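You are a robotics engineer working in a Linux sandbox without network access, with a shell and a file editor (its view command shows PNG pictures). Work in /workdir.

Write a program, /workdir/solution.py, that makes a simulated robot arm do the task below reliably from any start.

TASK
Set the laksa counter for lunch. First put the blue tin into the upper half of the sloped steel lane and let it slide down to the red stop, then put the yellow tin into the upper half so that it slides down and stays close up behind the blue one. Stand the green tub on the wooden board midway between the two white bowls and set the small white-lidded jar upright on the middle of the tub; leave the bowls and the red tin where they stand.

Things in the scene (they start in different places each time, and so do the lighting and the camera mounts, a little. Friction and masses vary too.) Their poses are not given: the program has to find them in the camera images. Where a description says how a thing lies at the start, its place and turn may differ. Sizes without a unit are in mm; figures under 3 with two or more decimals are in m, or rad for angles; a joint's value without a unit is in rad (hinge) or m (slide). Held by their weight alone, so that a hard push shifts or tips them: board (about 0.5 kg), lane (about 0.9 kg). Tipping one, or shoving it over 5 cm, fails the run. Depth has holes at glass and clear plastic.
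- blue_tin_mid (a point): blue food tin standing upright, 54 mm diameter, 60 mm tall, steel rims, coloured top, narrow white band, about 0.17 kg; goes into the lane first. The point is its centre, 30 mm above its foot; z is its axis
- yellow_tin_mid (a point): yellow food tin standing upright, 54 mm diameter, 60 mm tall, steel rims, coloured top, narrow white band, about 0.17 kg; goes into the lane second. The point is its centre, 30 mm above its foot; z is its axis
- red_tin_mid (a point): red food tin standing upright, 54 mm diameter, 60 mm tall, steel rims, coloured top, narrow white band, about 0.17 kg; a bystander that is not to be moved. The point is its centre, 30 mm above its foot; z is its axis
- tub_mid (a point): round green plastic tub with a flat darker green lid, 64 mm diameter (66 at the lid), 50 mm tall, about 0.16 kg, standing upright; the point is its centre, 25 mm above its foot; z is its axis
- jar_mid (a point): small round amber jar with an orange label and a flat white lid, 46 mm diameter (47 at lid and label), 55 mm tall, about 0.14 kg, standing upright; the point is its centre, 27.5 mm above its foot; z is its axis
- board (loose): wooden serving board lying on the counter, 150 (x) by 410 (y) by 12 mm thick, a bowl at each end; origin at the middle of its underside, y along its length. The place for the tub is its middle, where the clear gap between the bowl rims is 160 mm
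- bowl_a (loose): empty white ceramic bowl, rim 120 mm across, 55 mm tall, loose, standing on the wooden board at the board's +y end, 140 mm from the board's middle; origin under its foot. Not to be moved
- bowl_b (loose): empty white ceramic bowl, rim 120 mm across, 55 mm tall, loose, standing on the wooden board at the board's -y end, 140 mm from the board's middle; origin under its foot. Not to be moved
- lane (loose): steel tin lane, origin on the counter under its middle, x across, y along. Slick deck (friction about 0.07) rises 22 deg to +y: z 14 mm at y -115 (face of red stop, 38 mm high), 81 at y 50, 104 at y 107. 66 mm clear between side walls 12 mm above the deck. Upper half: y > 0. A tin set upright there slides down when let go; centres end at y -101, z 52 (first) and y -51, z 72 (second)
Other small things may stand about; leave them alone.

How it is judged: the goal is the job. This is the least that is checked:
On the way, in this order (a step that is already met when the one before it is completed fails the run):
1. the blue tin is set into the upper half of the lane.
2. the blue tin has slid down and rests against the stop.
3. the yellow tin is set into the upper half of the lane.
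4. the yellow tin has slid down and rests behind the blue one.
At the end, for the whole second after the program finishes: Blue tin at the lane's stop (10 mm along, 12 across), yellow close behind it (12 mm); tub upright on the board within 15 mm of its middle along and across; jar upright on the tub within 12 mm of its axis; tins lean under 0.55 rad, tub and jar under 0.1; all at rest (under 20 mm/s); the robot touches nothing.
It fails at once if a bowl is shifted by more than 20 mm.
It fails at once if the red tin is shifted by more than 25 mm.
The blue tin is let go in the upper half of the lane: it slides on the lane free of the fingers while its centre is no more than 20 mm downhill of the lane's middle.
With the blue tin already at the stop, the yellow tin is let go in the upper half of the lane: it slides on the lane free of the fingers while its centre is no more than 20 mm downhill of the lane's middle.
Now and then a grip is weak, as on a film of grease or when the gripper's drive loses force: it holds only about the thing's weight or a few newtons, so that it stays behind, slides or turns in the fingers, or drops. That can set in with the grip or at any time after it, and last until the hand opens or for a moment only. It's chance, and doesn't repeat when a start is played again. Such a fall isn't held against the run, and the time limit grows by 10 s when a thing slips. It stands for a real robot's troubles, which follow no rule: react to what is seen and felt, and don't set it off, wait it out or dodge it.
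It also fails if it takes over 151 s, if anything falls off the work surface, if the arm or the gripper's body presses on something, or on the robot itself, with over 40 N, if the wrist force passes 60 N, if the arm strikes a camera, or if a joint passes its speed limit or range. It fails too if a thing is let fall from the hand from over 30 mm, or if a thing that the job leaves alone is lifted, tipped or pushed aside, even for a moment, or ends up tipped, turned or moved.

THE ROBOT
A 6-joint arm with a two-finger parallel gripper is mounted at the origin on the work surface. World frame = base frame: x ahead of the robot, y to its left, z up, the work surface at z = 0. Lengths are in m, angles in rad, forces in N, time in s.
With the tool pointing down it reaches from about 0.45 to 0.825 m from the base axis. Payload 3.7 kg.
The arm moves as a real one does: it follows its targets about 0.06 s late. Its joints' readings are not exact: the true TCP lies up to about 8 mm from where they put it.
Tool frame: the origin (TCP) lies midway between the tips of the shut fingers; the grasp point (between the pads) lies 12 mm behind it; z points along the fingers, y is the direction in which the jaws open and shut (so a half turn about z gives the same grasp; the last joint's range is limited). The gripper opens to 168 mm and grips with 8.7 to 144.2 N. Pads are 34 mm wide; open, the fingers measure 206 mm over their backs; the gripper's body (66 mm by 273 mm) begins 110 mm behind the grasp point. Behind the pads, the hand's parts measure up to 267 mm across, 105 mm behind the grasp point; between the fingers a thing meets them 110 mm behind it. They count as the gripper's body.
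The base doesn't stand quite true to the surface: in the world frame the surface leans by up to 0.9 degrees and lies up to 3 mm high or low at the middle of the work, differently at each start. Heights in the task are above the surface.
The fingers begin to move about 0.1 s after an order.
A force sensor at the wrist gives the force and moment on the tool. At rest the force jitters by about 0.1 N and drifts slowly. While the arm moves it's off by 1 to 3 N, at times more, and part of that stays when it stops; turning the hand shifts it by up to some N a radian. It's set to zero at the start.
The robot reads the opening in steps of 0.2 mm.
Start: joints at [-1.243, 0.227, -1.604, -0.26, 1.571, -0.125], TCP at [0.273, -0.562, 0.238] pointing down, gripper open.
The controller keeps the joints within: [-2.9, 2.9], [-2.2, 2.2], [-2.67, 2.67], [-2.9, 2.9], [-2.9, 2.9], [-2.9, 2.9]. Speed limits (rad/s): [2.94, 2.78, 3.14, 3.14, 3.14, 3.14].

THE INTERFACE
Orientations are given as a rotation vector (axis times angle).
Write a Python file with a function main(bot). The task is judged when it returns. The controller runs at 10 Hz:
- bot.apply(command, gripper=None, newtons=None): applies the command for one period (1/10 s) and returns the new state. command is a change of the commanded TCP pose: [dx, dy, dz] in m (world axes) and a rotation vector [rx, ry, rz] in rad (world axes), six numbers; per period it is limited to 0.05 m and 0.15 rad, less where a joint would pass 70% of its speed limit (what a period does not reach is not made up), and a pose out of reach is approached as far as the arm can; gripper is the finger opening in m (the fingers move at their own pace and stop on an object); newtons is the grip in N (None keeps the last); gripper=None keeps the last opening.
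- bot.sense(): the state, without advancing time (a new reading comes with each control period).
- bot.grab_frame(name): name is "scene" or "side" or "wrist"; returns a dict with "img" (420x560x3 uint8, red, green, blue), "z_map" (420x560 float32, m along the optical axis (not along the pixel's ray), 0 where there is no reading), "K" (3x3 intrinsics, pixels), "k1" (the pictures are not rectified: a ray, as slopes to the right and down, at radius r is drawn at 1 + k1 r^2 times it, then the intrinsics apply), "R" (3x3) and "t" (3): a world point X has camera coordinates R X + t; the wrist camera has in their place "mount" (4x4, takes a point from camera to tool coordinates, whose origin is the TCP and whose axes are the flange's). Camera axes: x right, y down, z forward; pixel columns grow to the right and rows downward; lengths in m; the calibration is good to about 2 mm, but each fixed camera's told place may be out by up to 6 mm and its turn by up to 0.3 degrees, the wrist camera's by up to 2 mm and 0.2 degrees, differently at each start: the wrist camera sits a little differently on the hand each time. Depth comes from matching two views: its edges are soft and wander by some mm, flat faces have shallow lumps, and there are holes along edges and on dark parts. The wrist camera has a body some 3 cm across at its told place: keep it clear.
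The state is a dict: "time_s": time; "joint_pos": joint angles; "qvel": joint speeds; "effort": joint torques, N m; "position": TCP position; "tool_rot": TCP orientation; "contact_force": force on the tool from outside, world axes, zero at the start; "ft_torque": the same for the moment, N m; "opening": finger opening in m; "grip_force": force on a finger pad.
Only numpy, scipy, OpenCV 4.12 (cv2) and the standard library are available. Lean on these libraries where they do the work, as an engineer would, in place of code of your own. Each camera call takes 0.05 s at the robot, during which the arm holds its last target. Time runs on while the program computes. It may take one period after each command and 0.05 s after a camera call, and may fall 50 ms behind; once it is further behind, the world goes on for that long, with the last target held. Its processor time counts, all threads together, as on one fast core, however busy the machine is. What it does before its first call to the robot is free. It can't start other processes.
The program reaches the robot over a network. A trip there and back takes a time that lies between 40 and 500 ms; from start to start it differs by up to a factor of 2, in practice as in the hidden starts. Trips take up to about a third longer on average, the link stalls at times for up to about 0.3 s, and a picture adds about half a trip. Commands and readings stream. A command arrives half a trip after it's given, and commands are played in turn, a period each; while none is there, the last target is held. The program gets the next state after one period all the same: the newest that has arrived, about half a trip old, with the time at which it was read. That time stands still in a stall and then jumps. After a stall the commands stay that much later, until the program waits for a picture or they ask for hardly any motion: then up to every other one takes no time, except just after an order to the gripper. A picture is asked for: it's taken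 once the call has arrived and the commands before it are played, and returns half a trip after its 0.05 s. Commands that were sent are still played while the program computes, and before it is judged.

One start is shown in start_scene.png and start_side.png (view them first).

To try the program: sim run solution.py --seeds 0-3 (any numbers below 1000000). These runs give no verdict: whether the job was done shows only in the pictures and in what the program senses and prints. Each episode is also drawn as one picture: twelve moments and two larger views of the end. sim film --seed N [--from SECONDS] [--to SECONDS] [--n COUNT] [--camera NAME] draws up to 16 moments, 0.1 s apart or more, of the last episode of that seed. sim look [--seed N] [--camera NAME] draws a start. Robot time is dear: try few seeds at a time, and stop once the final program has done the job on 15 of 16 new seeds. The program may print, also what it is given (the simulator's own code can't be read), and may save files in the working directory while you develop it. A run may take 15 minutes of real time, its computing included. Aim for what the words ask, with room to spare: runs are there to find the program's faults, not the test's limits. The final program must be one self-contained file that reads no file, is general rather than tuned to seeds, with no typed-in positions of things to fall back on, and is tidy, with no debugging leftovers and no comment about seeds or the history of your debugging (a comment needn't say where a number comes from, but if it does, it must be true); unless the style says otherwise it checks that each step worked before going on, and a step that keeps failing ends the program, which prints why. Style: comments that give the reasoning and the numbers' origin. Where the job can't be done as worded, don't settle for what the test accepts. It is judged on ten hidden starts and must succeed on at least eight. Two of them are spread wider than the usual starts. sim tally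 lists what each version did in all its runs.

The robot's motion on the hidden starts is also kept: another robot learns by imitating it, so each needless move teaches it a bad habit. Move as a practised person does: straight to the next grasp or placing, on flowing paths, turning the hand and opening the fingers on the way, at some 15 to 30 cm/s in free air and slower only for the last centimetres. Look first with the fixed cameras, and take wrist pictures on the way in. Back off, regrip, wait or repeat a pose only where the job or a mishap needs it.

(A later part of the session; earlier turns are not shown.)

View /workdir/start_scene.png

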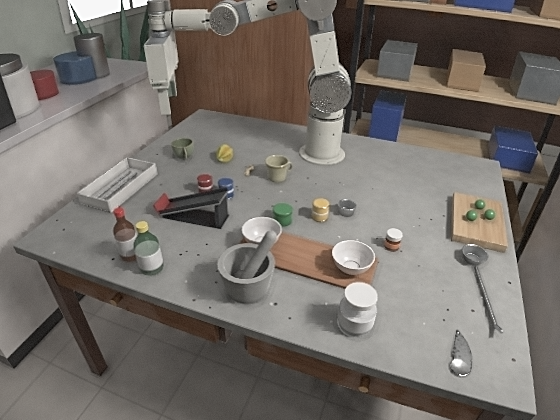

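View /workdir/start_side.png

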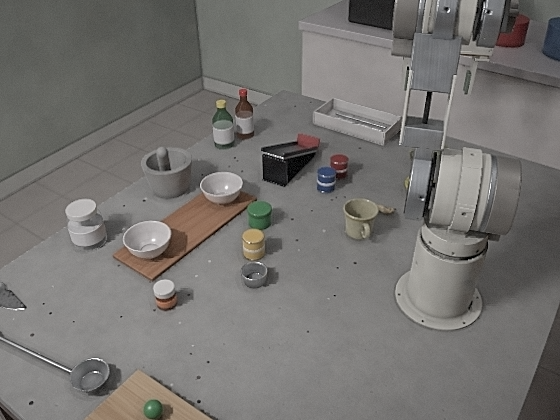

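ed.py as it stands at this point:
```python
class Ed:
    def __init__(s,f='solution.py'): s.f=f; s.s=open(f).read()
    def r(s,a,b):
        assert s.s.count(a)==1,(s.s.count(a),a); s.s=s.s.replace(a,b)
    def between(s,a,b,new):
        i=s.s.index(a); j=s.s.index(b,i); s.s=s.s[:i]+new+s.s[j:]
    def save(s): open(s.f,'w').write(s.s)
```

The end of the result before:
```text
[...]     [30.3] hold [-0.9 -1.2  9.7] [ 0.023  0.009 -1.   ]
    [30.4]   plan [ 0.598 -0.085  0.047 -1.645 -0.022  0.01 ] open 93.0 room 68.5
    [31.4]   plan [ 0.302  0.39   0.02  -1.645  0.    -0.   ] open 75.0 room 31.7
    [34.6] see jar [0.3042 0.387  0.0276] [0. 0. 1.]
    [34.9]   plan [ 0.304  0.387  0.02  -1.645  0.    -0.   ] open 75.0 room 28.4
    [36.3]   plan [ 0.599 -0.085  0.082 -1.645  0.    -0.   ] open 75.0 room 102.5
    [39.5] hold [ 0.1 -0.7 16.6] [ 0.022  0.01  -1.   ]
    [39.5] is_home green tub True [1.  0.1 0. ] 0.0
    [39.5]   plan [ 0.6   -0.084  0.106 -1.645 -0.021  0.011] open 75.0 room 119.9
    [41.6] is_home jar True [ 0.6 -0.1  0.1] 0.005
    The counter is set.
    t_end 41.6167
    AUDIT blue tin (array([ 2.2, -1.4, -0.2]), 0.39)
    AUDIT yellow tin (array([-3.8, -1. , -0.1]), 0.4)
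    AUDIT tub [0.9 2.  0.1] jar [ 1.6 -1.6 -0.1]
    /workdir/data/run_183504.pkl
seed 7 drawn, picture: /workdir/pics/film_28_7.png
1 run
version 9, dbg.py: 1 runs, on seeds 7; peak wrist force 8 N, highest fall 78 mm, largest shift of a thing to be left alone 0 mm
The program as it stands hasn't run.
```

```bash
cd /workdir; cat > endg.py <<'E'

WHICH = {BLUE: 1}; TURN = {BLUE: 1.2}; AUDIT = False
_go = grasp_options; ONLY = [True]
def grasp_options(thing, lie, *a):
    o = _go(thing, lie, *a)
    return o[-2:] if ONLY[0] and abs(lie.axis[2]) < .5 else o
hook(Job, 'set_aside', lambda *a: ONLY.__setitem__(0, False))
_d2 = Job.deliver; LOW = [True]
def deliver2(self, thing):
    if thing is TUB: raise GiveUp('TEST over')
    if thing is YELLOW and LOW[0]:
        LOW[0] = False; t = tin_in_lane(self.lane, -.035)
        self.travel(backed(placing_poses(self.hold, t, [self.placing_turn(thing)])[0], .02, t.axis), held=(thing, self.hold))
        self.arm.release(.082); self.lead = LEAD * t.axis; raise Mishap('TEST dropped low in the lane')
    _d2(self, thing)
Job.deliver = deliver2
E
cat solution.py dbg_tail.py topple.py endg.py > dbg.py; sim run dbg.py --seeds 3 | grep -v route; sim tally | tail -2
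```

```bash
cd /workdir; awk 'length>120{print FILENAME": "FNR": "length}' solution.py; wc -l solution.py; sed -n '/- the job$/,$p' solution.py
```

```text
seed 3: ran (54.29 s, 0.75 s of it while the program computed)
  peaks (forces smoothed over 0.04 s; joint_speed as a share of its limit): {'wrist_N': 5.2, 'joint_speed': 0.49}
  printed:
    [0.7]   plan [ 0.358  0.37   0.02  -1.656  0.    -0.   ] open 82.0 room 75.0
    [5.1] see blue tin [0.3491 0.3724 0.0304] [0. 0. 1.]
    [5.1]   plan [ 0.349  0.372  0.02  -1.656  0.    -0.   ] open 82.0 room 73.2
    [6.5] grip True 53.8 20.1
    [6.5]   plan [ 0.445  0.113  0.039 -0.934 -0.764 -0.565] open 110.0 room 23.7
    [9.2]   release Fz [-1.4 -1.3 -2.6 -4.5 -4.5 -2.9 -0.9  0.1]
    blue tin: TEST toppled
    [12.8] see blue tin [0.4257 0.1448 0.0267] [-0.5587  0.8294  0.0015]
    [12.8] is_home blue tin False [-221.9   63.7  -25.5] 1.865
    [12.8]   plan [ 0.426  0.145  0.015 -2.549  0.    -0.   ] open 88.0 room 48.8
    [14.9] see blue tin [0.4247 0.1441 0.0268] [-0.5573  0.8303  0.0016]
    [14.9]   plan [ 0.425  0.144  0.015 -2.55   0.    -0.   ] open 88.0 room 50.6
    [16.3] grip True 60.1 20.0
    [16.3]   plan [ 0.462  0.258  0.015 -2.443  0.    -0.   ] open 88.0 room 45.0
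    [17.9] hold [  0.    4.3 -10.7] [0.007 1.    0.012]
    [19.0]   release Fz [-1.  -3.2 -2.9 -2.  -2.4 -2.4  0.  -0.1]
    [20.7] see blue tin [0.459  0.2609 0.0267] [-0.6567  0.7541  0.0024]
    [20.7] is_home blue tin False [-186.9  181.5  -25.4] 1.83
    [20.7]   plan [ 0.459  0.261  0.027 -0.854 -0.603 -0.525] open 68.0 room 8.8
    [22.7] see blue tin [0.4613 0.2596 0.0269] [-0.6598  0.7514 -0.003 ]
    [22.7]   plan [ 0.461  0.26   0.027 -0.85  -0.601 -0.528] open 68.0 room 9.7
    [24.0] grip True 53.6 20.1
    [24.0]   plan [ 0.48   0.202  0.03  -1.047  0.67   0.387] open 82.0 room 15.3
    [26.3] hold [-2.4  0.1  0.8] [-0.695 -0.021 -0.719]
    [27.5]   release Fz [-3.3 -2.7 -2.5 -2.  -2.6 -2.2 -0.   0. ]
    [29.3] see blue tin [0.4779 0.2063 0.0304] [0. 0. 1.]
    [29.3] is_home blue tin False [-169.3  127.7  -21.7] 0.384
    [29.3]   plan [ 0.478  0.206  0.02  -1.047  0.    -0.   ] open 82.0 room 25.4
    [29.3]   plan [ 0.478  0.206  0.02  -1.047  0.    -0.   ] open 82.0 room 25.4
    [30.8] grip True 53.8 20.0
    [30.8]   plan [ 0.661  0.228  0.102 -1.665  0.382 -0.036] open 82.0 room 49.7
    [32.9] hold [-1.1 -0.1 -9.3] [-0.005  0.026 -1.   ]
    [32.9]   plan [ 0.662  0.227  0.102 -1.669  0.39  -0.013] open 82.0 room 47.9
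    [34.2]   release Fz [-3.3 -2.3 -2.3 -2.1 -2.4 -2.2  0.2 -0. ]
    [34.2]   plan [ 0.35   0.266  0.02  -1.674  0.    -0.   ] open 82.0 room 119.8
    [36.5] see yellow tin [0.3462 0.2578 0.0305] [0. 0. 1.]
    [36.8] confirm blue tin eye [1.5 0.4 0.8] [ -1.4 -12.2   2.4] 1.0
    [36.8]   plan [ 0.346  0.258  0.02  -1.674  0.    -0.   ] open 82.0 room 116.8
    [38.2] grip True 53.8 20.0
    [40.6]   release Fz [-2.3 -0.7 -0.8 -3.  -4.8 -3.8  0.2  0.6]
    yellow tin: TEST dropped low in the lane
    [42.6] see yellow tin [0.6471 0.1255 0.073 ] [-0.0378 -0.3745  0.9265]
    [42.6] is_home yellow tin True [-5.4  0.6  0.7] 0.002
    [42.6]   plan [ 0.647  0.129  0.064 -2.198  0.384 -0.039] open 82.0 room 7.3
    [42.7]   plan [ 0.647  0.129  0.064 -2.198  0.384 -0.039] open 82.0 room 7.3
    [44.7] grip True 53.8 20.0
    [44.7]   plan [ 0.662  0.224  0.102 -1.668  0.382 -0.037] open 82.0 room 43.0
    [46.4] hold [ 0.9  1.3 -9.4] [ 0.014  0.015 -1.   ]
    [46.4]   plan [ 0.662  0.223  0.103 -1.671  0.37  -0.023] open 82.0 room 43.3
    [47.6]   release Fz [-3.7 -2.2 -2.4 -1.9 -2.3  1.5 -0.2 -0.2]
    [47.6]   plan [ 0.418 -0.414  0.02  -1.548  0.    -0.   ] open 93.0 room 44.9
    [51.1] see green tub [ 0.419  -0.4292  0.0249] [0. 0. 1.]
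    [51.4] confirm yellow tin eye [1.5 0.4 0.8] [ 5.3 -7.8 -1.9] 1.0
    [51.4]   plan [ 0.419 -0.429  0.02  -1.548  0.    -0.   ] open 93.0 room 68.3
    [52.8] grip True 63.8 23.4
    Stopped: TEST over.
    t_end 52.825
    /workdir/data/run_185902.pkl
seed 3 drawn, picture: /workdir/pics/film_29_3.png
1 run
version 10, dbg.py: 1 runs, on seeds 3; peak wrist force 5 N, highest fall 11 mm, largest shift of a thing to be left alone 0 mm
The program as it stands hasn't run.
```

```text
1177 solution.py
# ----------------------------------------------------------------------------------------- the job

LET_GO_AT = 0.045  # lane y of a tin's centre: well into the upper half, its foot 25 mm short of the end
ENDS_AT = {BLUE: -0.101, YELLOW: -0.051}
LOOK_BACK = 0.105  # from this far before a grasp the camera sees where the fingers will go
LEAD = 0.035  # straight out until the fingers are about clear of a thing left standing
ASKEW = 0.45  # up to this lean in the fingers a thing is placed as it is; the camera still sees its place
PRESS = 0.0015  # lower it this far past the measured touch, which covers the measuring error
TRIES = 7  # for one thing; getting a fallen one the right way up can take four of them


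class Job:
    def __init__(self, bot):
        self.arm = Arm(bot)
        views = [self.arm.look("scene"), self.arm.look("side")]
        self.lane = self._agreed(fit_lane, views, find_lane(views))
        self.board = self._agreed(fit_board, views, find_board(views))
        self.lies = {thing: find_standing(views, thing, self.board) for thing in (BLUE, YELLOW, TUB, JAR)}
        self.clutter = Clutter(views, self.arm.pose, self.arm.state["opening"])
        self.lookalikes = {}  # other things of each thing's colour, in case it has to be searched for
        for thing, lie in self.lies.items():
            self.lookalikes[thing] = np.vstack([
                v.points[v.coloured(thing.hues) & (v.height > 0.02) & ~v.near(lie.centre, 0.06)] for v in views])
        self.upright_height = {}  # of each tin, as first measured
        self.hold = None  # how the held thing lies in the tool's frame
        self.lead = np.zeros(3)  # how the hand has to leave the place it's at
        self.yet_to_slide = set(ENDS_AT)  # a tin that drops into the lane on the way hasn't been put in at the top

    @staticmethod
    def _agreed(refine, views, rough):
        fits = [f for f in (refine(view, rough) for view in views) if f is not None]
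        return np.mean(fits, axis=0) if fits else rough

    def run(self):
        previous = None
        for thing in (BLUE, YELLOW, TUB, JAR):
            # Each placing is checked during the next thing's picture, which spares a stop of its own.
            view = self.tried(self.sight, thing)
            if previous and not self.confirmed(previous, view):
                if view:
                    self.clutter.add(thing, self.lies[thing])
                self.mend(previous)
                view = view and self.tried(self.sight, thing)
            if not (view and self.tried(self.transfer, thing)):
                self.mend(thing, checked_later=True)
            previous = thing
        if self.lead.any():
            self.arm.follow(np.linspace(self.arm.pose, backed(self.arm.pose, 0.08), 30))
            self.lead = np.zeros(3)
        if not self.confirmed(JAR, self.arm.look()):
            self.mend(JAR)

    @staticmethod
    def tried(step, thing):
        """The step's result, or None after a mishap."""
        try:
            return step(thing)
        except Mishap as mishap:
            print(f"{thing.name}: {mishap}")
            return None

    def transfer(self, thing):
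        """Take the sighted thing, unless it's held, and put it down. Returns whether that was in its place."""
        if self.arm.width is None:
            self.take(thing)
        if angle_between(self.hold.axis, -UP) > ASKEW:
            self.set_aside(thing)
            return False
        self.deliver(thing)
        return True

    def mend(self, thing, checked_later=False):
        """Find the thing, wherever it has got to, and keep at it until it's at home."""
        for tries_left in range(TRIES, -1, -1):
            try:
                if self.arm.width is None:
                    view = self.inspect(thing)
                    self.measure_place(thing, view)
                    if self.is_home(thing, self.lies[thing]) and thing not in self.yet_to_slide:
                        self.clutter.add(thing, self.lies[thing])
                        return
                    if tries_left:
                        self.sight(thing, view)
                if tries_left and self.transfer(thing) and checked_later:
                    return
            except Mishap as mishap:
                print(f"{thing.name}: {mishap}")
        raise GiveUp(f"the {thing.name} is still not in its place after {TRIES} more tries")

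    # Where things belong

    def target(self, thing):
        """How the thing is to be let go."""
        if thing in ENDS_AT:
            return tin_in_lane(self.lane, LET_GO_AT)
        if thing is TUB:
            return Lie(np.r_[self.board[:2], BOARD_TOP + TUB.height / 2], UP)
        return Lie(self.lies[TUB].centre + (TUB.height + JAR.height) / 2 * UP, UP)

    def home(self, thing):
        """How it is to end."""
        return tin_in_lane(self.lane, ENDS_AT[thing]) if thing in ENDS_AT else self.target(thing)

    def placing_turn(self, thing):
        """Jaws across the lane with the camera downhill, where it sees most deck; or across the board."""
        if thing in ENDS_AT:
            return wrap(self.lane[2] - np.pi / 2)
        now = self.arm.pose[3]
        return min(wrap(self.board[2] + np.array([0, np.pi])), key=lambda turn: abs(turn - now))

    def measure_place(self, thing, view):
        """Bring the thing's place up to date from a wrist picture. Returns whether it was seen."""
        if thing in ENDS_AT:
            found = fit_lane(view, self.lane)
            self.lane = self.lane if found is None else found
        elif thing is TUB:
            found = fit_board(view, self.board)
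            self.board = self.board if found is None else found
        else:
            found = fit_near(view, TUB, self.lies[TUB])
            self.lies[TUB] = found or self.lies[TUB]
        return found is not None

    def is_home(self, thing, lie):
        """For a lie measured from close up; stricter than the task."""
        home = self.home(thing)
        return norm(lie.centre - home.centre) < 0.009 and angle_between(lie.axis, home.axis) < 0.09

    def confirmed(self, thing, wrist_view):
        """Whether any camera, from where the arm is now, sees the thing standing at home."""
        home = self.home(thing)
        lie = wrist_view and fit_near(wrist_view, thing, home, hold_axis=False)
        if lie and self.is_home(thing, lie):
            return True
        for camera in () if thing is JAR else ("scene", "side"):  # the wrist camera is right above the jar
            view = self.arm.look(camera)
            lie = fit_near(view, thing, home)
            # A fixed camera and the arm may disagree by 2 cm; a thing that fell or stuck is further off.
            if lie and norm(lie.centre - home.centre) < 0.025:
                # One that toppled on the spot has its band the wrong way, or its top at the wrong height.
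                level = abs(lie.centre[2] - home.centre[2]) < 0.005
                if side_matches(view, thing, lie) > 0.5 if thing in ENDS_AT else level:
                    return True
        print(f"{thing.name}: not seen in its place")
        return False

    # Steps

    def travel(self, goal, opening=None, held=None):
        width = self.arm.width or max(opening, self.arm.state["opening"])
        lead, self.lead = self.lead, np.zeros(3)
        self.arm.follow(self.clutter.route(self.arm.pose, goal, width, held, lead), opening, clear_of=norm(lead))

    def plan_grasp(self, thing, arrived):
        """Turn as little as the neighbours allow, and do it on the way there rather than on arrival."""
        now, later = self.arm.pose[3], self.placing_turn(thing)
        turns = (now if arrived else later) + np.arange(-30, 30) * np.pi / 30
        weight = 3 if arrived else 0.8
        return self.clutter.choose(grasp_options(thing, self.lies[thing], turns,
                                                 lambda turn: weight * abs(turn - now) + abs(later - turn)))

    def see(self, thing, fitter):
        """Take a wrist picture, and note the thing's lie and its surroundings."""
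        view = self.arm.look()
        self.clutter.update(view)
        self.lies[thing] = fitter(view, thing, self.lies[thing])
        if self.lies[thing] is None:
            raise Mishap("it isn't where it was thought to be")
        if thing in ENDS_AT:
            self.lies[thing] = self.way_up(thing, self.lies[thing], view)
        self.clutter.remove(thing, self.lies[thing], 0.007)
        return view

    def way_up(self, tin, lie, view):
        """Tell a tin that stands on its head on the counter from an upright one.

        Its top carries a thin disc, and on its head it measures 0.5 mm lower than it did at the start.
        The mean over the whole end face repeats to better than 0.1 mm.
        """
        face = view.near(lie.centre, tin.radius - 0.004) & (abs(view.height - tin.height) < 0.003)
        if abs(lie.axis[2]) < 0.99 or face.sum() < 300:
            return lie
        height = view.height[face].mean()
        return Lie(lie.centre, UP if height > self.upright_height.setdefault(tin, height) - 0.0003 else -UP)

    def sight(self, thing, view=None):
        """Get in line with the grasp and measure the thing. Given a fresh view, move only if out of line."""
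        fitter = fit_fallen if view else fit_untouched
        if view is None:
            self.clutter.remove(thing, self.lies[thing], 0.018)
        for _ in range(4):
            before = self.lies[thing]
            plan = self.plan_grasp(thing, arrived=view is not None)
            # A thing on its side may be rolling, so it takes two pictures that agree.
            standing = before.axis[2] > 0.8
            if view and standing and norm(plan.pose[:2] - self.arm.pose[:2]) < 0.04:
                return view
            self.travel(backed(plan.pose, LOOK_BACK), plan.opening)
            view = self.see(thing, fitter)
            lie = self.lies[thing]
            if norm(lie.centre - before.centre) < (0.04 if standing else 0.008) and lie.axis @ before.axis > 0.95:
                return view
        raise Mishap("it doesn't lie still")

    def inspect(self, thing):
        """Look at the thing from above; if it's lost, search for it first."""
        if self.lies[thing] is None:
            places = (spot(self.arm.look(c), thing, self.lookalikes[thing]) for c in ("wrist", "scene", "side"))
            self.lies[thing] = next(filter(None, places), None)
        if self.lies[thing] is None:  # hidden by the arm or by something else: look where it was last held
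            self.lies[thing] = Lie(np.r_[self.arm.last_held_at[:2], thing.height / 2], UP)
        centre = self.lies[thing].centre
        place = unit(centre[:2]) * np.clip(norm(centre[:2]), 0.42, 0.82)
        bearing = np.arctan2(place[1], place[0])
        turn = np.clip(self.arm.pose[3], bearing - 2.5, bearing + 2.5)
        self.travel(np.r_[place, centre[2] + LOOK_BACK, turn, 0, 0], 2 * (thing.radius + 2 * GAP))
        return self.see(thing, fit_fallen)

    def take(self, thing):
        lie, plan = self.lies[thing], self.plan_grasp(thing, arrived=True)
        hand = orientation(plan.pose)
        self.lead = -LEAD * hand[:, 2]
        self.arm.close_in(plan.pose, -hand[:, 2], 0.04, plan.opening)
        width = width_across(thing, lie.axis @ hand)
        for regrip in (True, False):
            if self.arm.grip(width):
                break
            only_weak = abs(self.arm.state["opening"] - width) < 0.003  # so the thing is where it should be
            self.arm.release(plan.opening)
            if not (only_weak and regrip):
                raise Mishap("the fingers got no firm hold")
            print(f"{thing.name}: the grip is weak, taking hold again")
        self.lead = LEAD * (lie.axis if lie.axis[2] > 0.8 else UP)
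        self.hold = Lie((lie.centre - plan.pose[:3]) @ hand, lie.axis @ hand)
        self.lies[thing] = None

    def plan_placing(self, thing, arrived):
        best, now = self.placing_turn(thing), self.arm.pose[3]
        if thing in ENDS_AT:  # nearly square to the lane, as the tin has to slide out between the fingers
            off = np.array([0, 0.15, -0.15, 0.3, -0.3])
            turns, costs = np.r_[best + off, best + np.pi + off], np.r_[8 * abs(off), 8 * abs(off) + 6]
        else:
            turns = (now if arrived else best) + np.arange(-30, 30) * np.pi / 30
            costs = 1.5 * abs(np.sin(turns - best))  # across the board the fingers are furthest from the bowls
        poses = placing_poses(self.hold, self.target(thing), turns)
        costs += (4 if arrived else 1) * abs(poses[:, 3] - now)
        options = [(poses, 2 * (thing.radius + GAP), costs)]
        if thing not in ENDS_AT:
            options.append((poses, 2 * (thing.radius + NARROW_GAP), costs + 0.5))
        # What it's put on, the lane's walls included, lies below the floor given here and isn't in the way.
        return self.clutter.choose(options, floor=poses[0, 2] + 0.012)

    def deliver(self, thing):
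        # Stop for the picture so low that a thing dropped there would still be between the fingertips.
        gap = np.clip(thing.height / 2 - self.hold.centre[2] - 0.002, 0.030, 0.040)
        plan = self.plan_placing(thing, arrived=False)
        self.travel(backed(plan.pose, gap, self.target(thing).axis), held=(thing, self.hold))
        self.yet_to_slide.discard(thing)
        view = self.arm.look()
        self.arm.check_grip()
        self.measure_hold(thing, view)
        if angle_between(self.hold.axis, -UP) > ASKEW:
            raise Mishap("it has turned in the fingers")
        seen = self.measure_place(thing, view)
        if thing is JAR and not (seen and self.is_home(TUB, self.lies[TUB])):
            self.set_aside(JAR)
            self.mend(TUB)
            raise Mishap("the tub had to be seen to first")
        if not seen:
            raise Mishap("its place is not to be seen")
        self.put_down(self.plan_placing(thing, arrived=True), self.target(thing).axis)
        self.lies[thing] = self.home(thing)
        self.clutter.add(thing, self.lies[thing])

    def set_aside(self, thing):
        """Put the held thing on the counter, upright if it can be, to take it again from above."""
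        plan = self.clutter.choose(righting_options(thing, self.hold, self.arm.pose, self.board), (thing, self.hold))
        self.travel(backed(plan.pose, 0.025, UP), held=(thing, self.hold))
        view = self.arm.look()
        self.arm.check_grip()
        self.measure_hold(thing, view)
        hand = orientation(plan.pose)
        lie = Lie(plan.pose[:3] + hand @ self.hold.centre, hand @ self.hold.axis)
        lowest = lie.centre[2] - thing.height / 2 * abs(lie.axis[2]) - thing.radius * norm(lie.axis[:2])
        self.put_down(Plan(backed(plan.pose, max(-lowest, -0.003), UP), plan.opening), UP)
        self.lies[thing] = Lie(lie.centre - lowest * UP, UP if lie.axis[2] > 0.8 else lie.axis)
        self.clutter.add(thing, self.lies[thing])

    def measure_hold(self, thing, view):
        hold = fit_held(view, thing, self.hold)
        if hold is None:
            raise Mishap("it is not to be seen in the fingers")
        self.hold, pose = hold, self.arm.pose
        hand = orientation(pose)
        self.clutter.update(view)
        self.clutter.remove(thing, Lie(pose[:3] + hand @ hold.centre, hand @ hold.axis), 0.012)

    def put_down(self, plan, normal):
        self.lead = LEAD * normal
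        self.arm.close_in(backed(plan.pose, -PRESS, normal), normal, 0.010)
        self.arm.release(plan.opening)
        self.lead = -LEAD * orientation(plan.pose)[:, 2]


def main(bot):
    try:
        Job(bot).run()
        print("The counter is set.")
    except GiveUp as reason:
        print(f"Stopped: {reason}.")
```

```bash
cd /workdir; python3 - <<'E'
from ed import Ed
e=Ed()
e.r('''        self.yet_to_slide.discard(thing)
        view = self.arm.look()
        self.arm.check_grip()
        self.measure_hold(thing, view)
''','''        self.yet_to_slide.discard(thing)
        view = self.measure_hold(thing)
''')
e.r('''        view = self.arm.look()
        self.arm.check_grip()
        self.measure_hold(thing, view)
''','''        self.measure_hold(thing)
''')
e.r('''    def measure_hold(self, thing, view):
''','''    def measure_hold(self, thing):
        """Take a wrist picture, and note how the thing sits in the fingers now."""
        self.lead = LEAD * UP
        view = self.arm.look()
        self.arm.check_grip()
''')
e.r('''hand @ hold.axis), 0.012)
''','''hand @ hold.axis), 0.012)
        return view
''')
e.r('''        elif thing is TUB:
            found = fit_board(view, self.board)
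            self.board = self.board if found is None else found
        else:
''','''        else:
            found = fit_board(view, self.board)
            self.board = self.board if found is None else found
        if thing is JAR:
''')
e.r('''        self.lies[thing] = None

''','''        self.lies[thing] = None
        if thing in ENDS_AT:
            self.yet_to_slide.add(thing)

''')
e.r('''            grips.append((turned("z", along) @ FLIP @ turned("y", tilt), low + PAD_HALF * np.sin(abs(tilt)) * UP, 0))
''','''            hands, tips = turned("z", along) @ FLIP @ turned("y", tilt), low + PAD_HALF * np.sin(abs(tilt)) * UP
            grips += [(hands, tips, 0), (hands, tips + 0.006 * UP, 4)]  # the higher grip is for the lane's walls
''')
e.r("# over ten times a thing's weight, yet it gives way before the wrist's 60 N limit","# N, over ten times a thing's weight; a harder grip would only pass on more of a knock to the wrist")
e.r("which covers the measuring error","which is about the measuring error")
e.r("            lane = np.r_[stop + 0.122 * heading(turn + np.pi / 2)[:2], turn]  # the stop's face is at y -122\n","            # The stop's face leans back from y -115, which puts its middle at -122.\n            lane = np.r_[stop + 0.122 * heading(turn + np.pi / 2)[:2], turn]\n")
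e.r('''class Job:
''','''class Job:
    """What is known of the scene, and the steps. A thing's lie is None while it's held or lost."""

''')
e.r('''    def take(self, thing):
''','''    def take(self, thing):
        """Go in from where the thing was sighted, and grip it."""
''')
e.r('''    def plan_placing(self, thing, arrived):
''','''    def plan_placing(self, thing, arrived):
        """Set the foot flat on its support, so that nothing drops or rocks: a tin leans with the deck."""
''')
e.r('''    def deliver(self, thing):
''','''    def deliver(self, thing):
        """Carry the held thing to its place, measure both, and let it go there."""
''')
e.r("        if self.lead.any():\n","        if self.lead.any():  # the fingers are still around the jar\n")
e.r("np.clip(norm(centre[:2]), 0.42, 0.82)\n","np.clip(norm(centre[:2]), 0.42, 0.82)  # as near as the arm reaches pointing down\n")
e.r("bearing - 2.5, bearing + 2.5)\n","bearing - 2.5, bearing + 2.5)  # within the last joint's range\n")
e.r("# --------------------------------------------------------------------------------- hand and arm","# ------------------------------------------------------------------------------------ hand and arm")
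e.save()
e=Ed('dbg_tail.py'); e.r("lambda s, r, th, v: say('hold'","lambda s, r, th: say('hold'"); e.save()
E
awk 'length>120{print FNR": "length}' solution.py; md5sum solution.py; sim run solution.py --seeds 100-103; sim tally | tail -2
```

```text
77ca963ada740a7cc44bb1a208895876  solution.py
seed 100: ran (34.43 s, 0.28 s of it while the program computed)
  peaks (forces smoothed over 0.04 s; joint_speed as a share of its limit): {'wrist_N': 8.54, 'joint_speed': 0.42}
  printed:
    The counter is set.
seed 101: ran (37.54 s, 0.5 s of it while the program computed)
  peaks (forces smoothed over 0.04 s; joint_speed as a share of its limit): {'wrist_N': 10.71, 'joint_speed': 0.41}
  printed:
    The counter is set.
seed 102: ran (35.43 s, 0.3 s of it while the program computed)
  peaks (forces smoothed over 0.04 s; joint_speed as a share of its limit): {'wrist_N': 8.29, 'joint_speed': 0.4}
  printed:
    The counter is set.
seed 103: ran (36.97 s, 0.18 s of it while the program computed)
  peaks (forces smoothed over 0.04 s; joint_speed as a share of its limit): {'wrist_N': 8.21, 'joint_speed': 0.35}
  printed:
    The counter is set.
seed 100 drawn, picture: /workdir/pics/film_33_100.png
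seed 101 drawn, picture: /workdir/pics/film_33_101.png
seed 102 drawn, picture: /workdir/pics/film_33_102.png
seed 103 drawn, picture: /workdir/pics/film_33_103.png
4 run
version 10, dbg.py: 1 runs, on seeds 3; peak wrist force 5 N, highest fall 11 mm, largest shift of a thing to be left alone 0 mm
version 11, solution.py as it stands: 4 runs, on seeds 100-103; peak wrist force 11 N, highest fall 6 mm, largest shift of a thing to be left alone 0 mm
```

View /workdir/pics/film_33_100.png

```bash
cd /workdir; sim film --seed 20 --from 16.9 --to 18.4 --n 16 --camera scene; python3 - <<'E'
import cv2,numpy as np,glob,os
im=cv2.imread(max(glob.glob('pics/part_*_20.png'),key=os.path.getmtime));h,w=im.shape[0]//4,im.shape[1]//4
def T(k):
    t=im[k//4*h:(k//4+1)*h,k%4*w:(k%4+1)*w];o=cv2.resize(t[85:165,135:235],None,fx=4,fy=4,interpolation=cv2.INTER_CUBIC);o[:14,:80]=t[:14,:80];return o
cv2.imwrite('pics/a.png',np.vstack([np.hstack([T(k) for k in range(a,a+4)]) for a in (0,4,8,12)]))
E
```

View /workdir/pics/a.png

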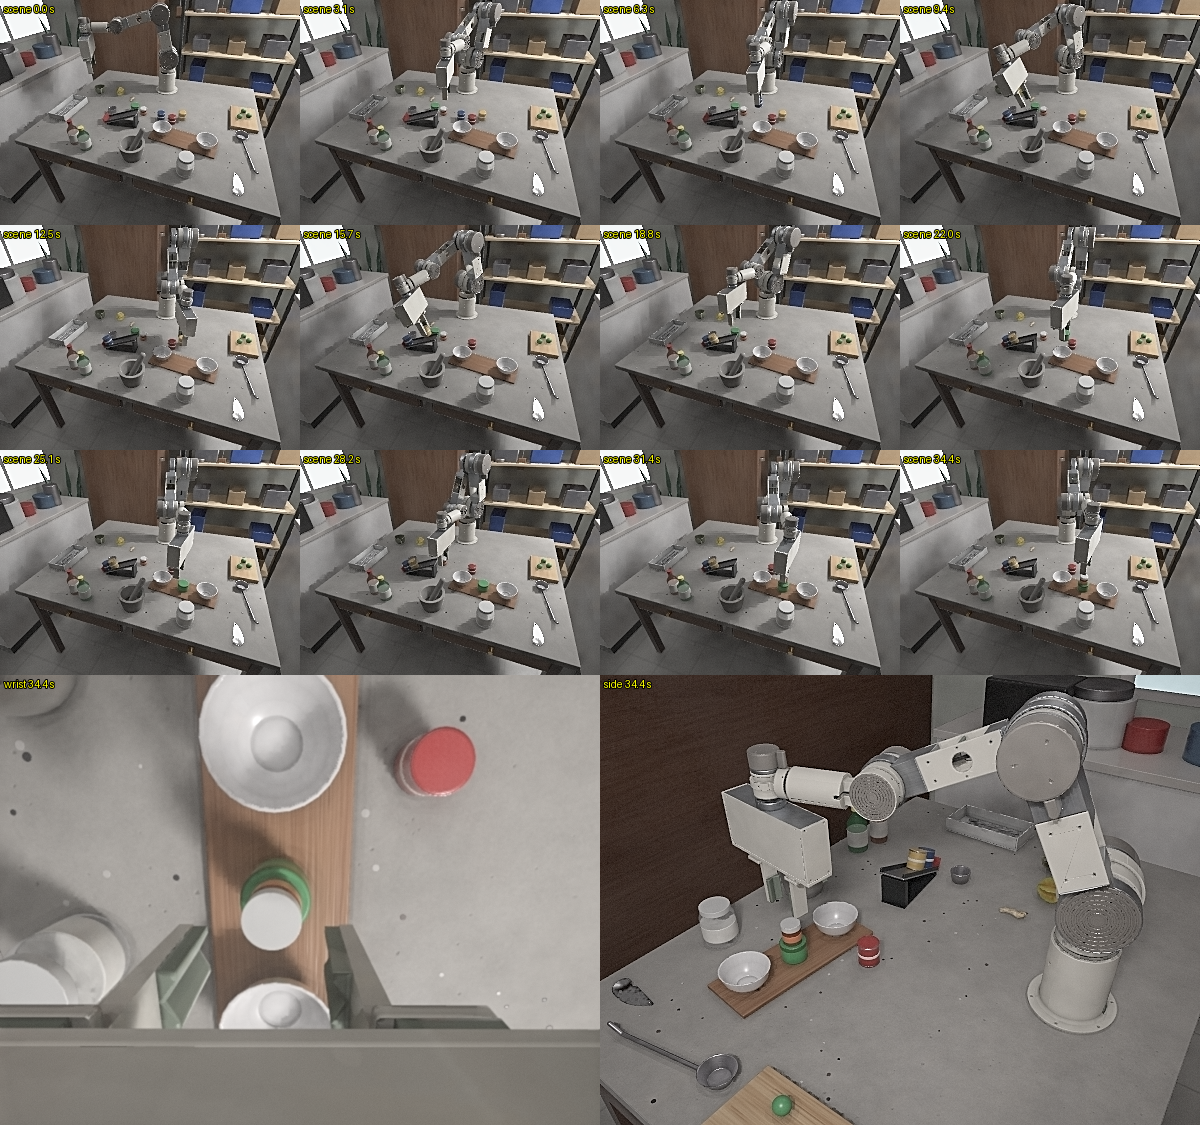

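```text
picture: /workdir/pics/part_3_20.png
```

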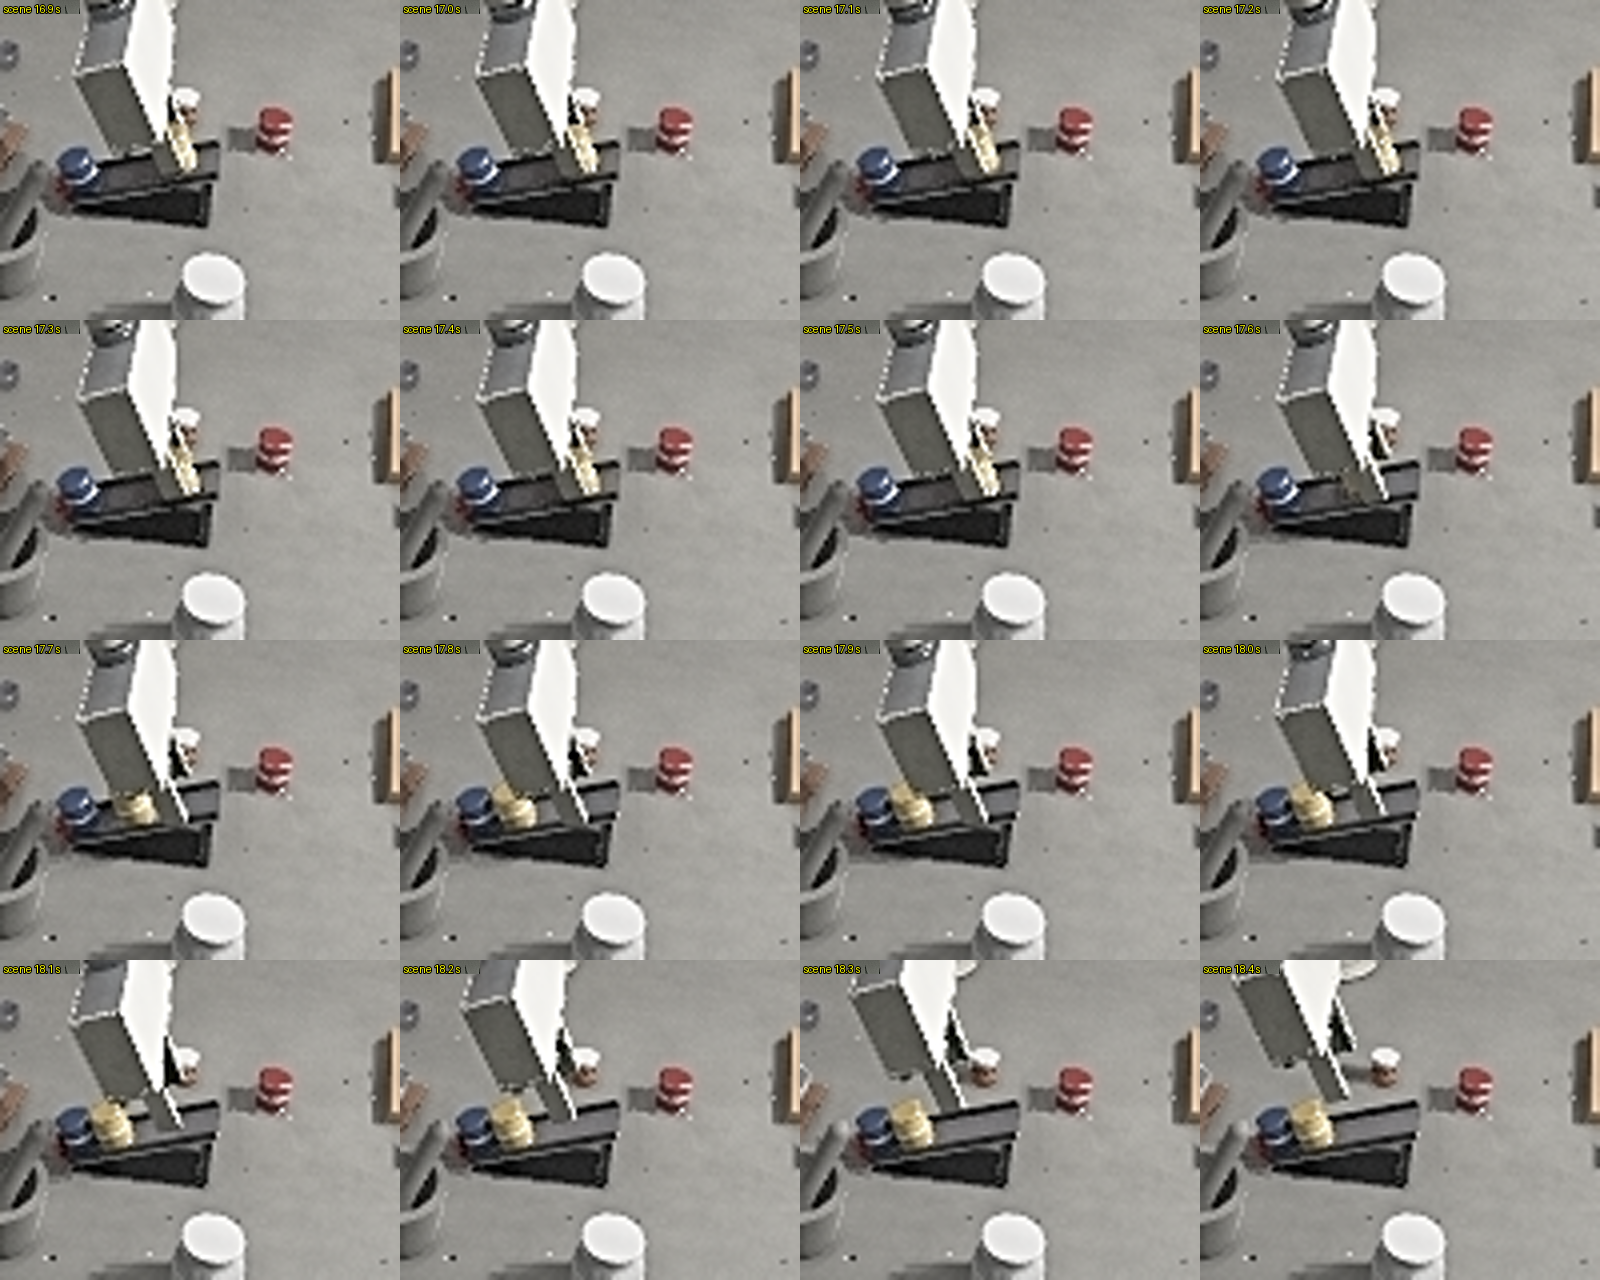

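```bash
cd /workdir; sim run solution.py --seeds 104-107 | grep -v -e drawn -e printed; sim tally | tail -1
```

```text
seed 104: ran (41.46 s, 0.3 s of it while the program computed)
  peaks (forces smoothed over 0.04 s; joint_speed as a share of its limit): {'wrist_N': 7.35, 'joint_speed': 0.35}
    The counter is set.
seed 105: ran (35.4 s, 0.34 s of it while the program computed)
  peaks (forces smoothed over 0.04 s; joint_speed as a share of its limit): {'wrist_N': 9.36, 'joint_speed': 0.41}
    The counter is set.
seed 106: ran (33.69 s, 0.19 s of it while the program computed)
  peaks (forces smoothed over 0.04 s; joint_speed as a share of its limit): {'wrist_N': 4.41, 'joint_speed': 0.38}
    The counter is set.
seed 107: ran (36.49 s, 0.17 s of it while the program computed)
  peaks (forces smoothed over 0.04 s; joint_speed as a share of its limit): {'wrist_N': 8.16, 'joint_speed': 0.42}
    The counter is set.
4 run
version 11, solution.py as it stands: 8 runs, on seeds 100-107; peak wrist force 11 N, highest fall 6 mm, largest shift of a thing to be left alone 0 mm
```

```bash
cd /workdir; sim run solution.py --seeds 108-111 | grep -v -e drawn -e printed; sim tally | tail -1
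```

```text
seed 108: ran (32.97 s, 0.45 s of it while the program computed)
  peaks (forces smoothed over 0.04 s; joint_speed as a share of its limit): {'wrist_N': 5.63, 'joint_speed': 0.4}
    The counter is set.
seed 109: ran (35.71 s, 0.35 s of it while the program computed)
  peaks (forces smoothed over 0.04 s; joint_speed as a share of its limit): {'wrist_N': 4.38, 'joint_speed': 0.3}
    The counter is set.
seed 110: ran (33.29 s, 0.23 s of it while the program computed)
  peaks (forces smoothed over 0.04 s; joint_speed as a share of its limit): {'wrist_N': 6.82, 'joint_speed': 0.31}
    The counter is set.
seed 111: ran (30.64 s, 0.36 s of it while the program computed)
  peaks (forces smoothed over 0.04 s; joint_speed as a share of its limit): {'wrist_N': 4.99, 'joint_speed': 0.42}
    The counter is set.
4 run
version 11, solution.py as it stands: 12 runs, on seeds 100-111; peak wrist force 11 N, highest fall 6 mm, largest shift of a thing to be left alone 0 mm
```

```bash
cd /workdir; sim run solution.py --seeds 112-115 | grep -v -e drawn -e printed; sim tally | tail -1; python3 - <<'E'
import cv2,numpy as np,glob
ims=[]
for s in range(100,116):
    im=cv2.imread(glob.glob('pics/film_*_%d.png'%s)[0]);o=np.hstack([im[740:1060,170:370],im[770:1090,660:1030]]);cv2.putText(o,str(s),(5,25),0,.8,(0,0,255),2);ims.append(o)
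cv2.imwrite('pics/a.png',cv2.resize(np.vstack([np.hstack(ims[i:i+4]) for i in range(0,16,4)]),None,fx=.87,fy=.87,interpolation=cv2.INTER_AREA))
E
md5sum solution.py; grep -n -i -e seed -e debug -e 'open(' -e pickle solution.py
```

View /workdir/pics/a.png

```text
seed 112: ran (37.55 s, 0.22 s of it while the program computed)
  peaks (forces smoothed over 0.04 s; joint_speed as a share of its limit): {'wrist_N': 12.26, 'joint_speed': 0.42}
    The counter is set.
seed 113: ran (36.48 s, 0.24 s of it while the program computed)
  peaks (forces smoothed over 0.04 s; joint_speed as a share of its limit): {'wrist_N': 8.73, 'joint_speed': 0.44}
    The counter is set.
seed 114: ran (40.74 s, 0.33 s of it while the program computed)
  peaks (forces smoothed over 0.04 s; joint_speed as a share of its limit): {'wrist_N': 6.32, 'joint_speed': 0.3}
    green tub: it slipped out of the fingers
    The counter is set.
seed 115: ran (36.32 s, 0.14 s of it while the program computed)
  peaks (forces smoothed over 0.04 s; joint_speed as a share of its limit): {'wrist_N': 4.11, 'joint_speed': 0.34}
    The counter is set.
4 run
version 11, solution.py as it stands: 16 runs, on seeds 100-115; peak wrist force 12 N, highest fall 6 mm, largest shift of a thing to be left alone 0 mm
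77ca963ada740a7cc44bb1a208895876  solution.py
```

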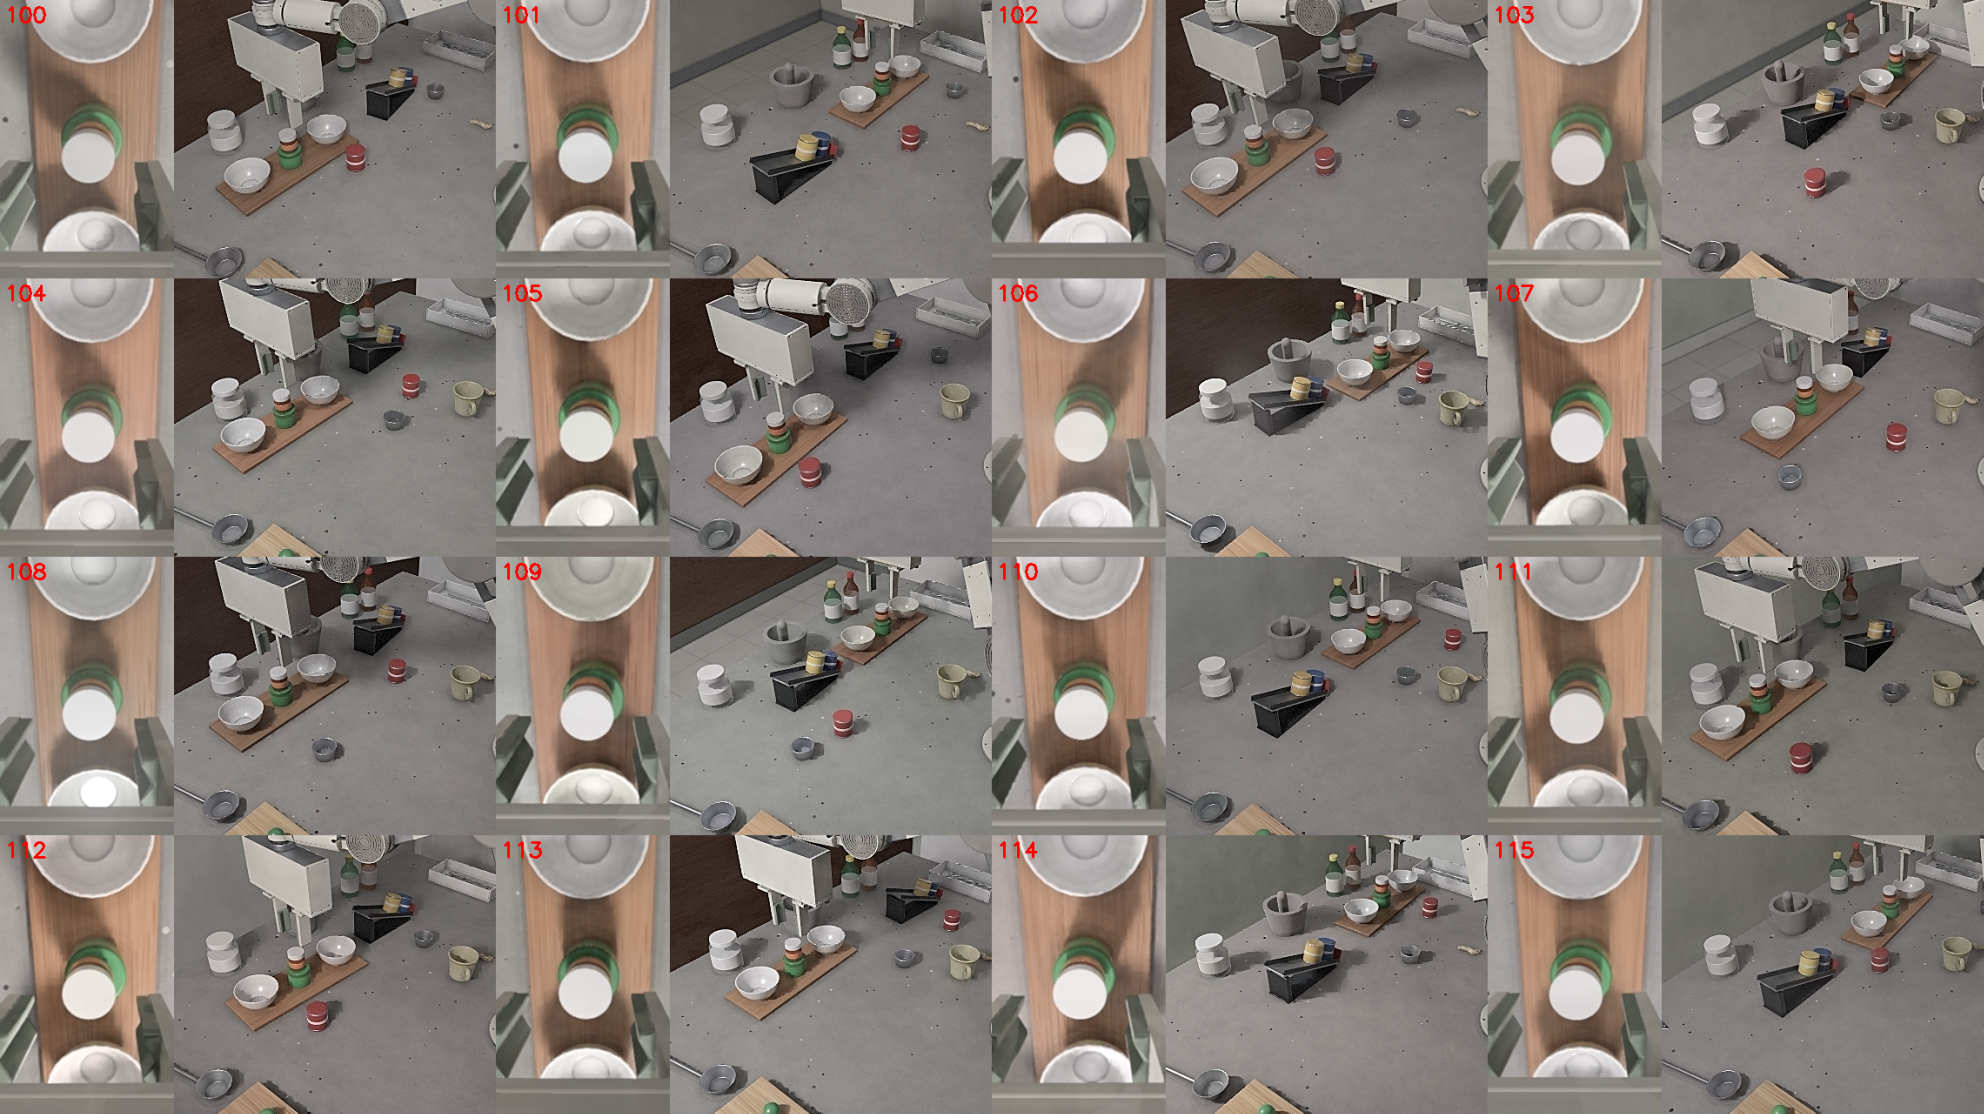

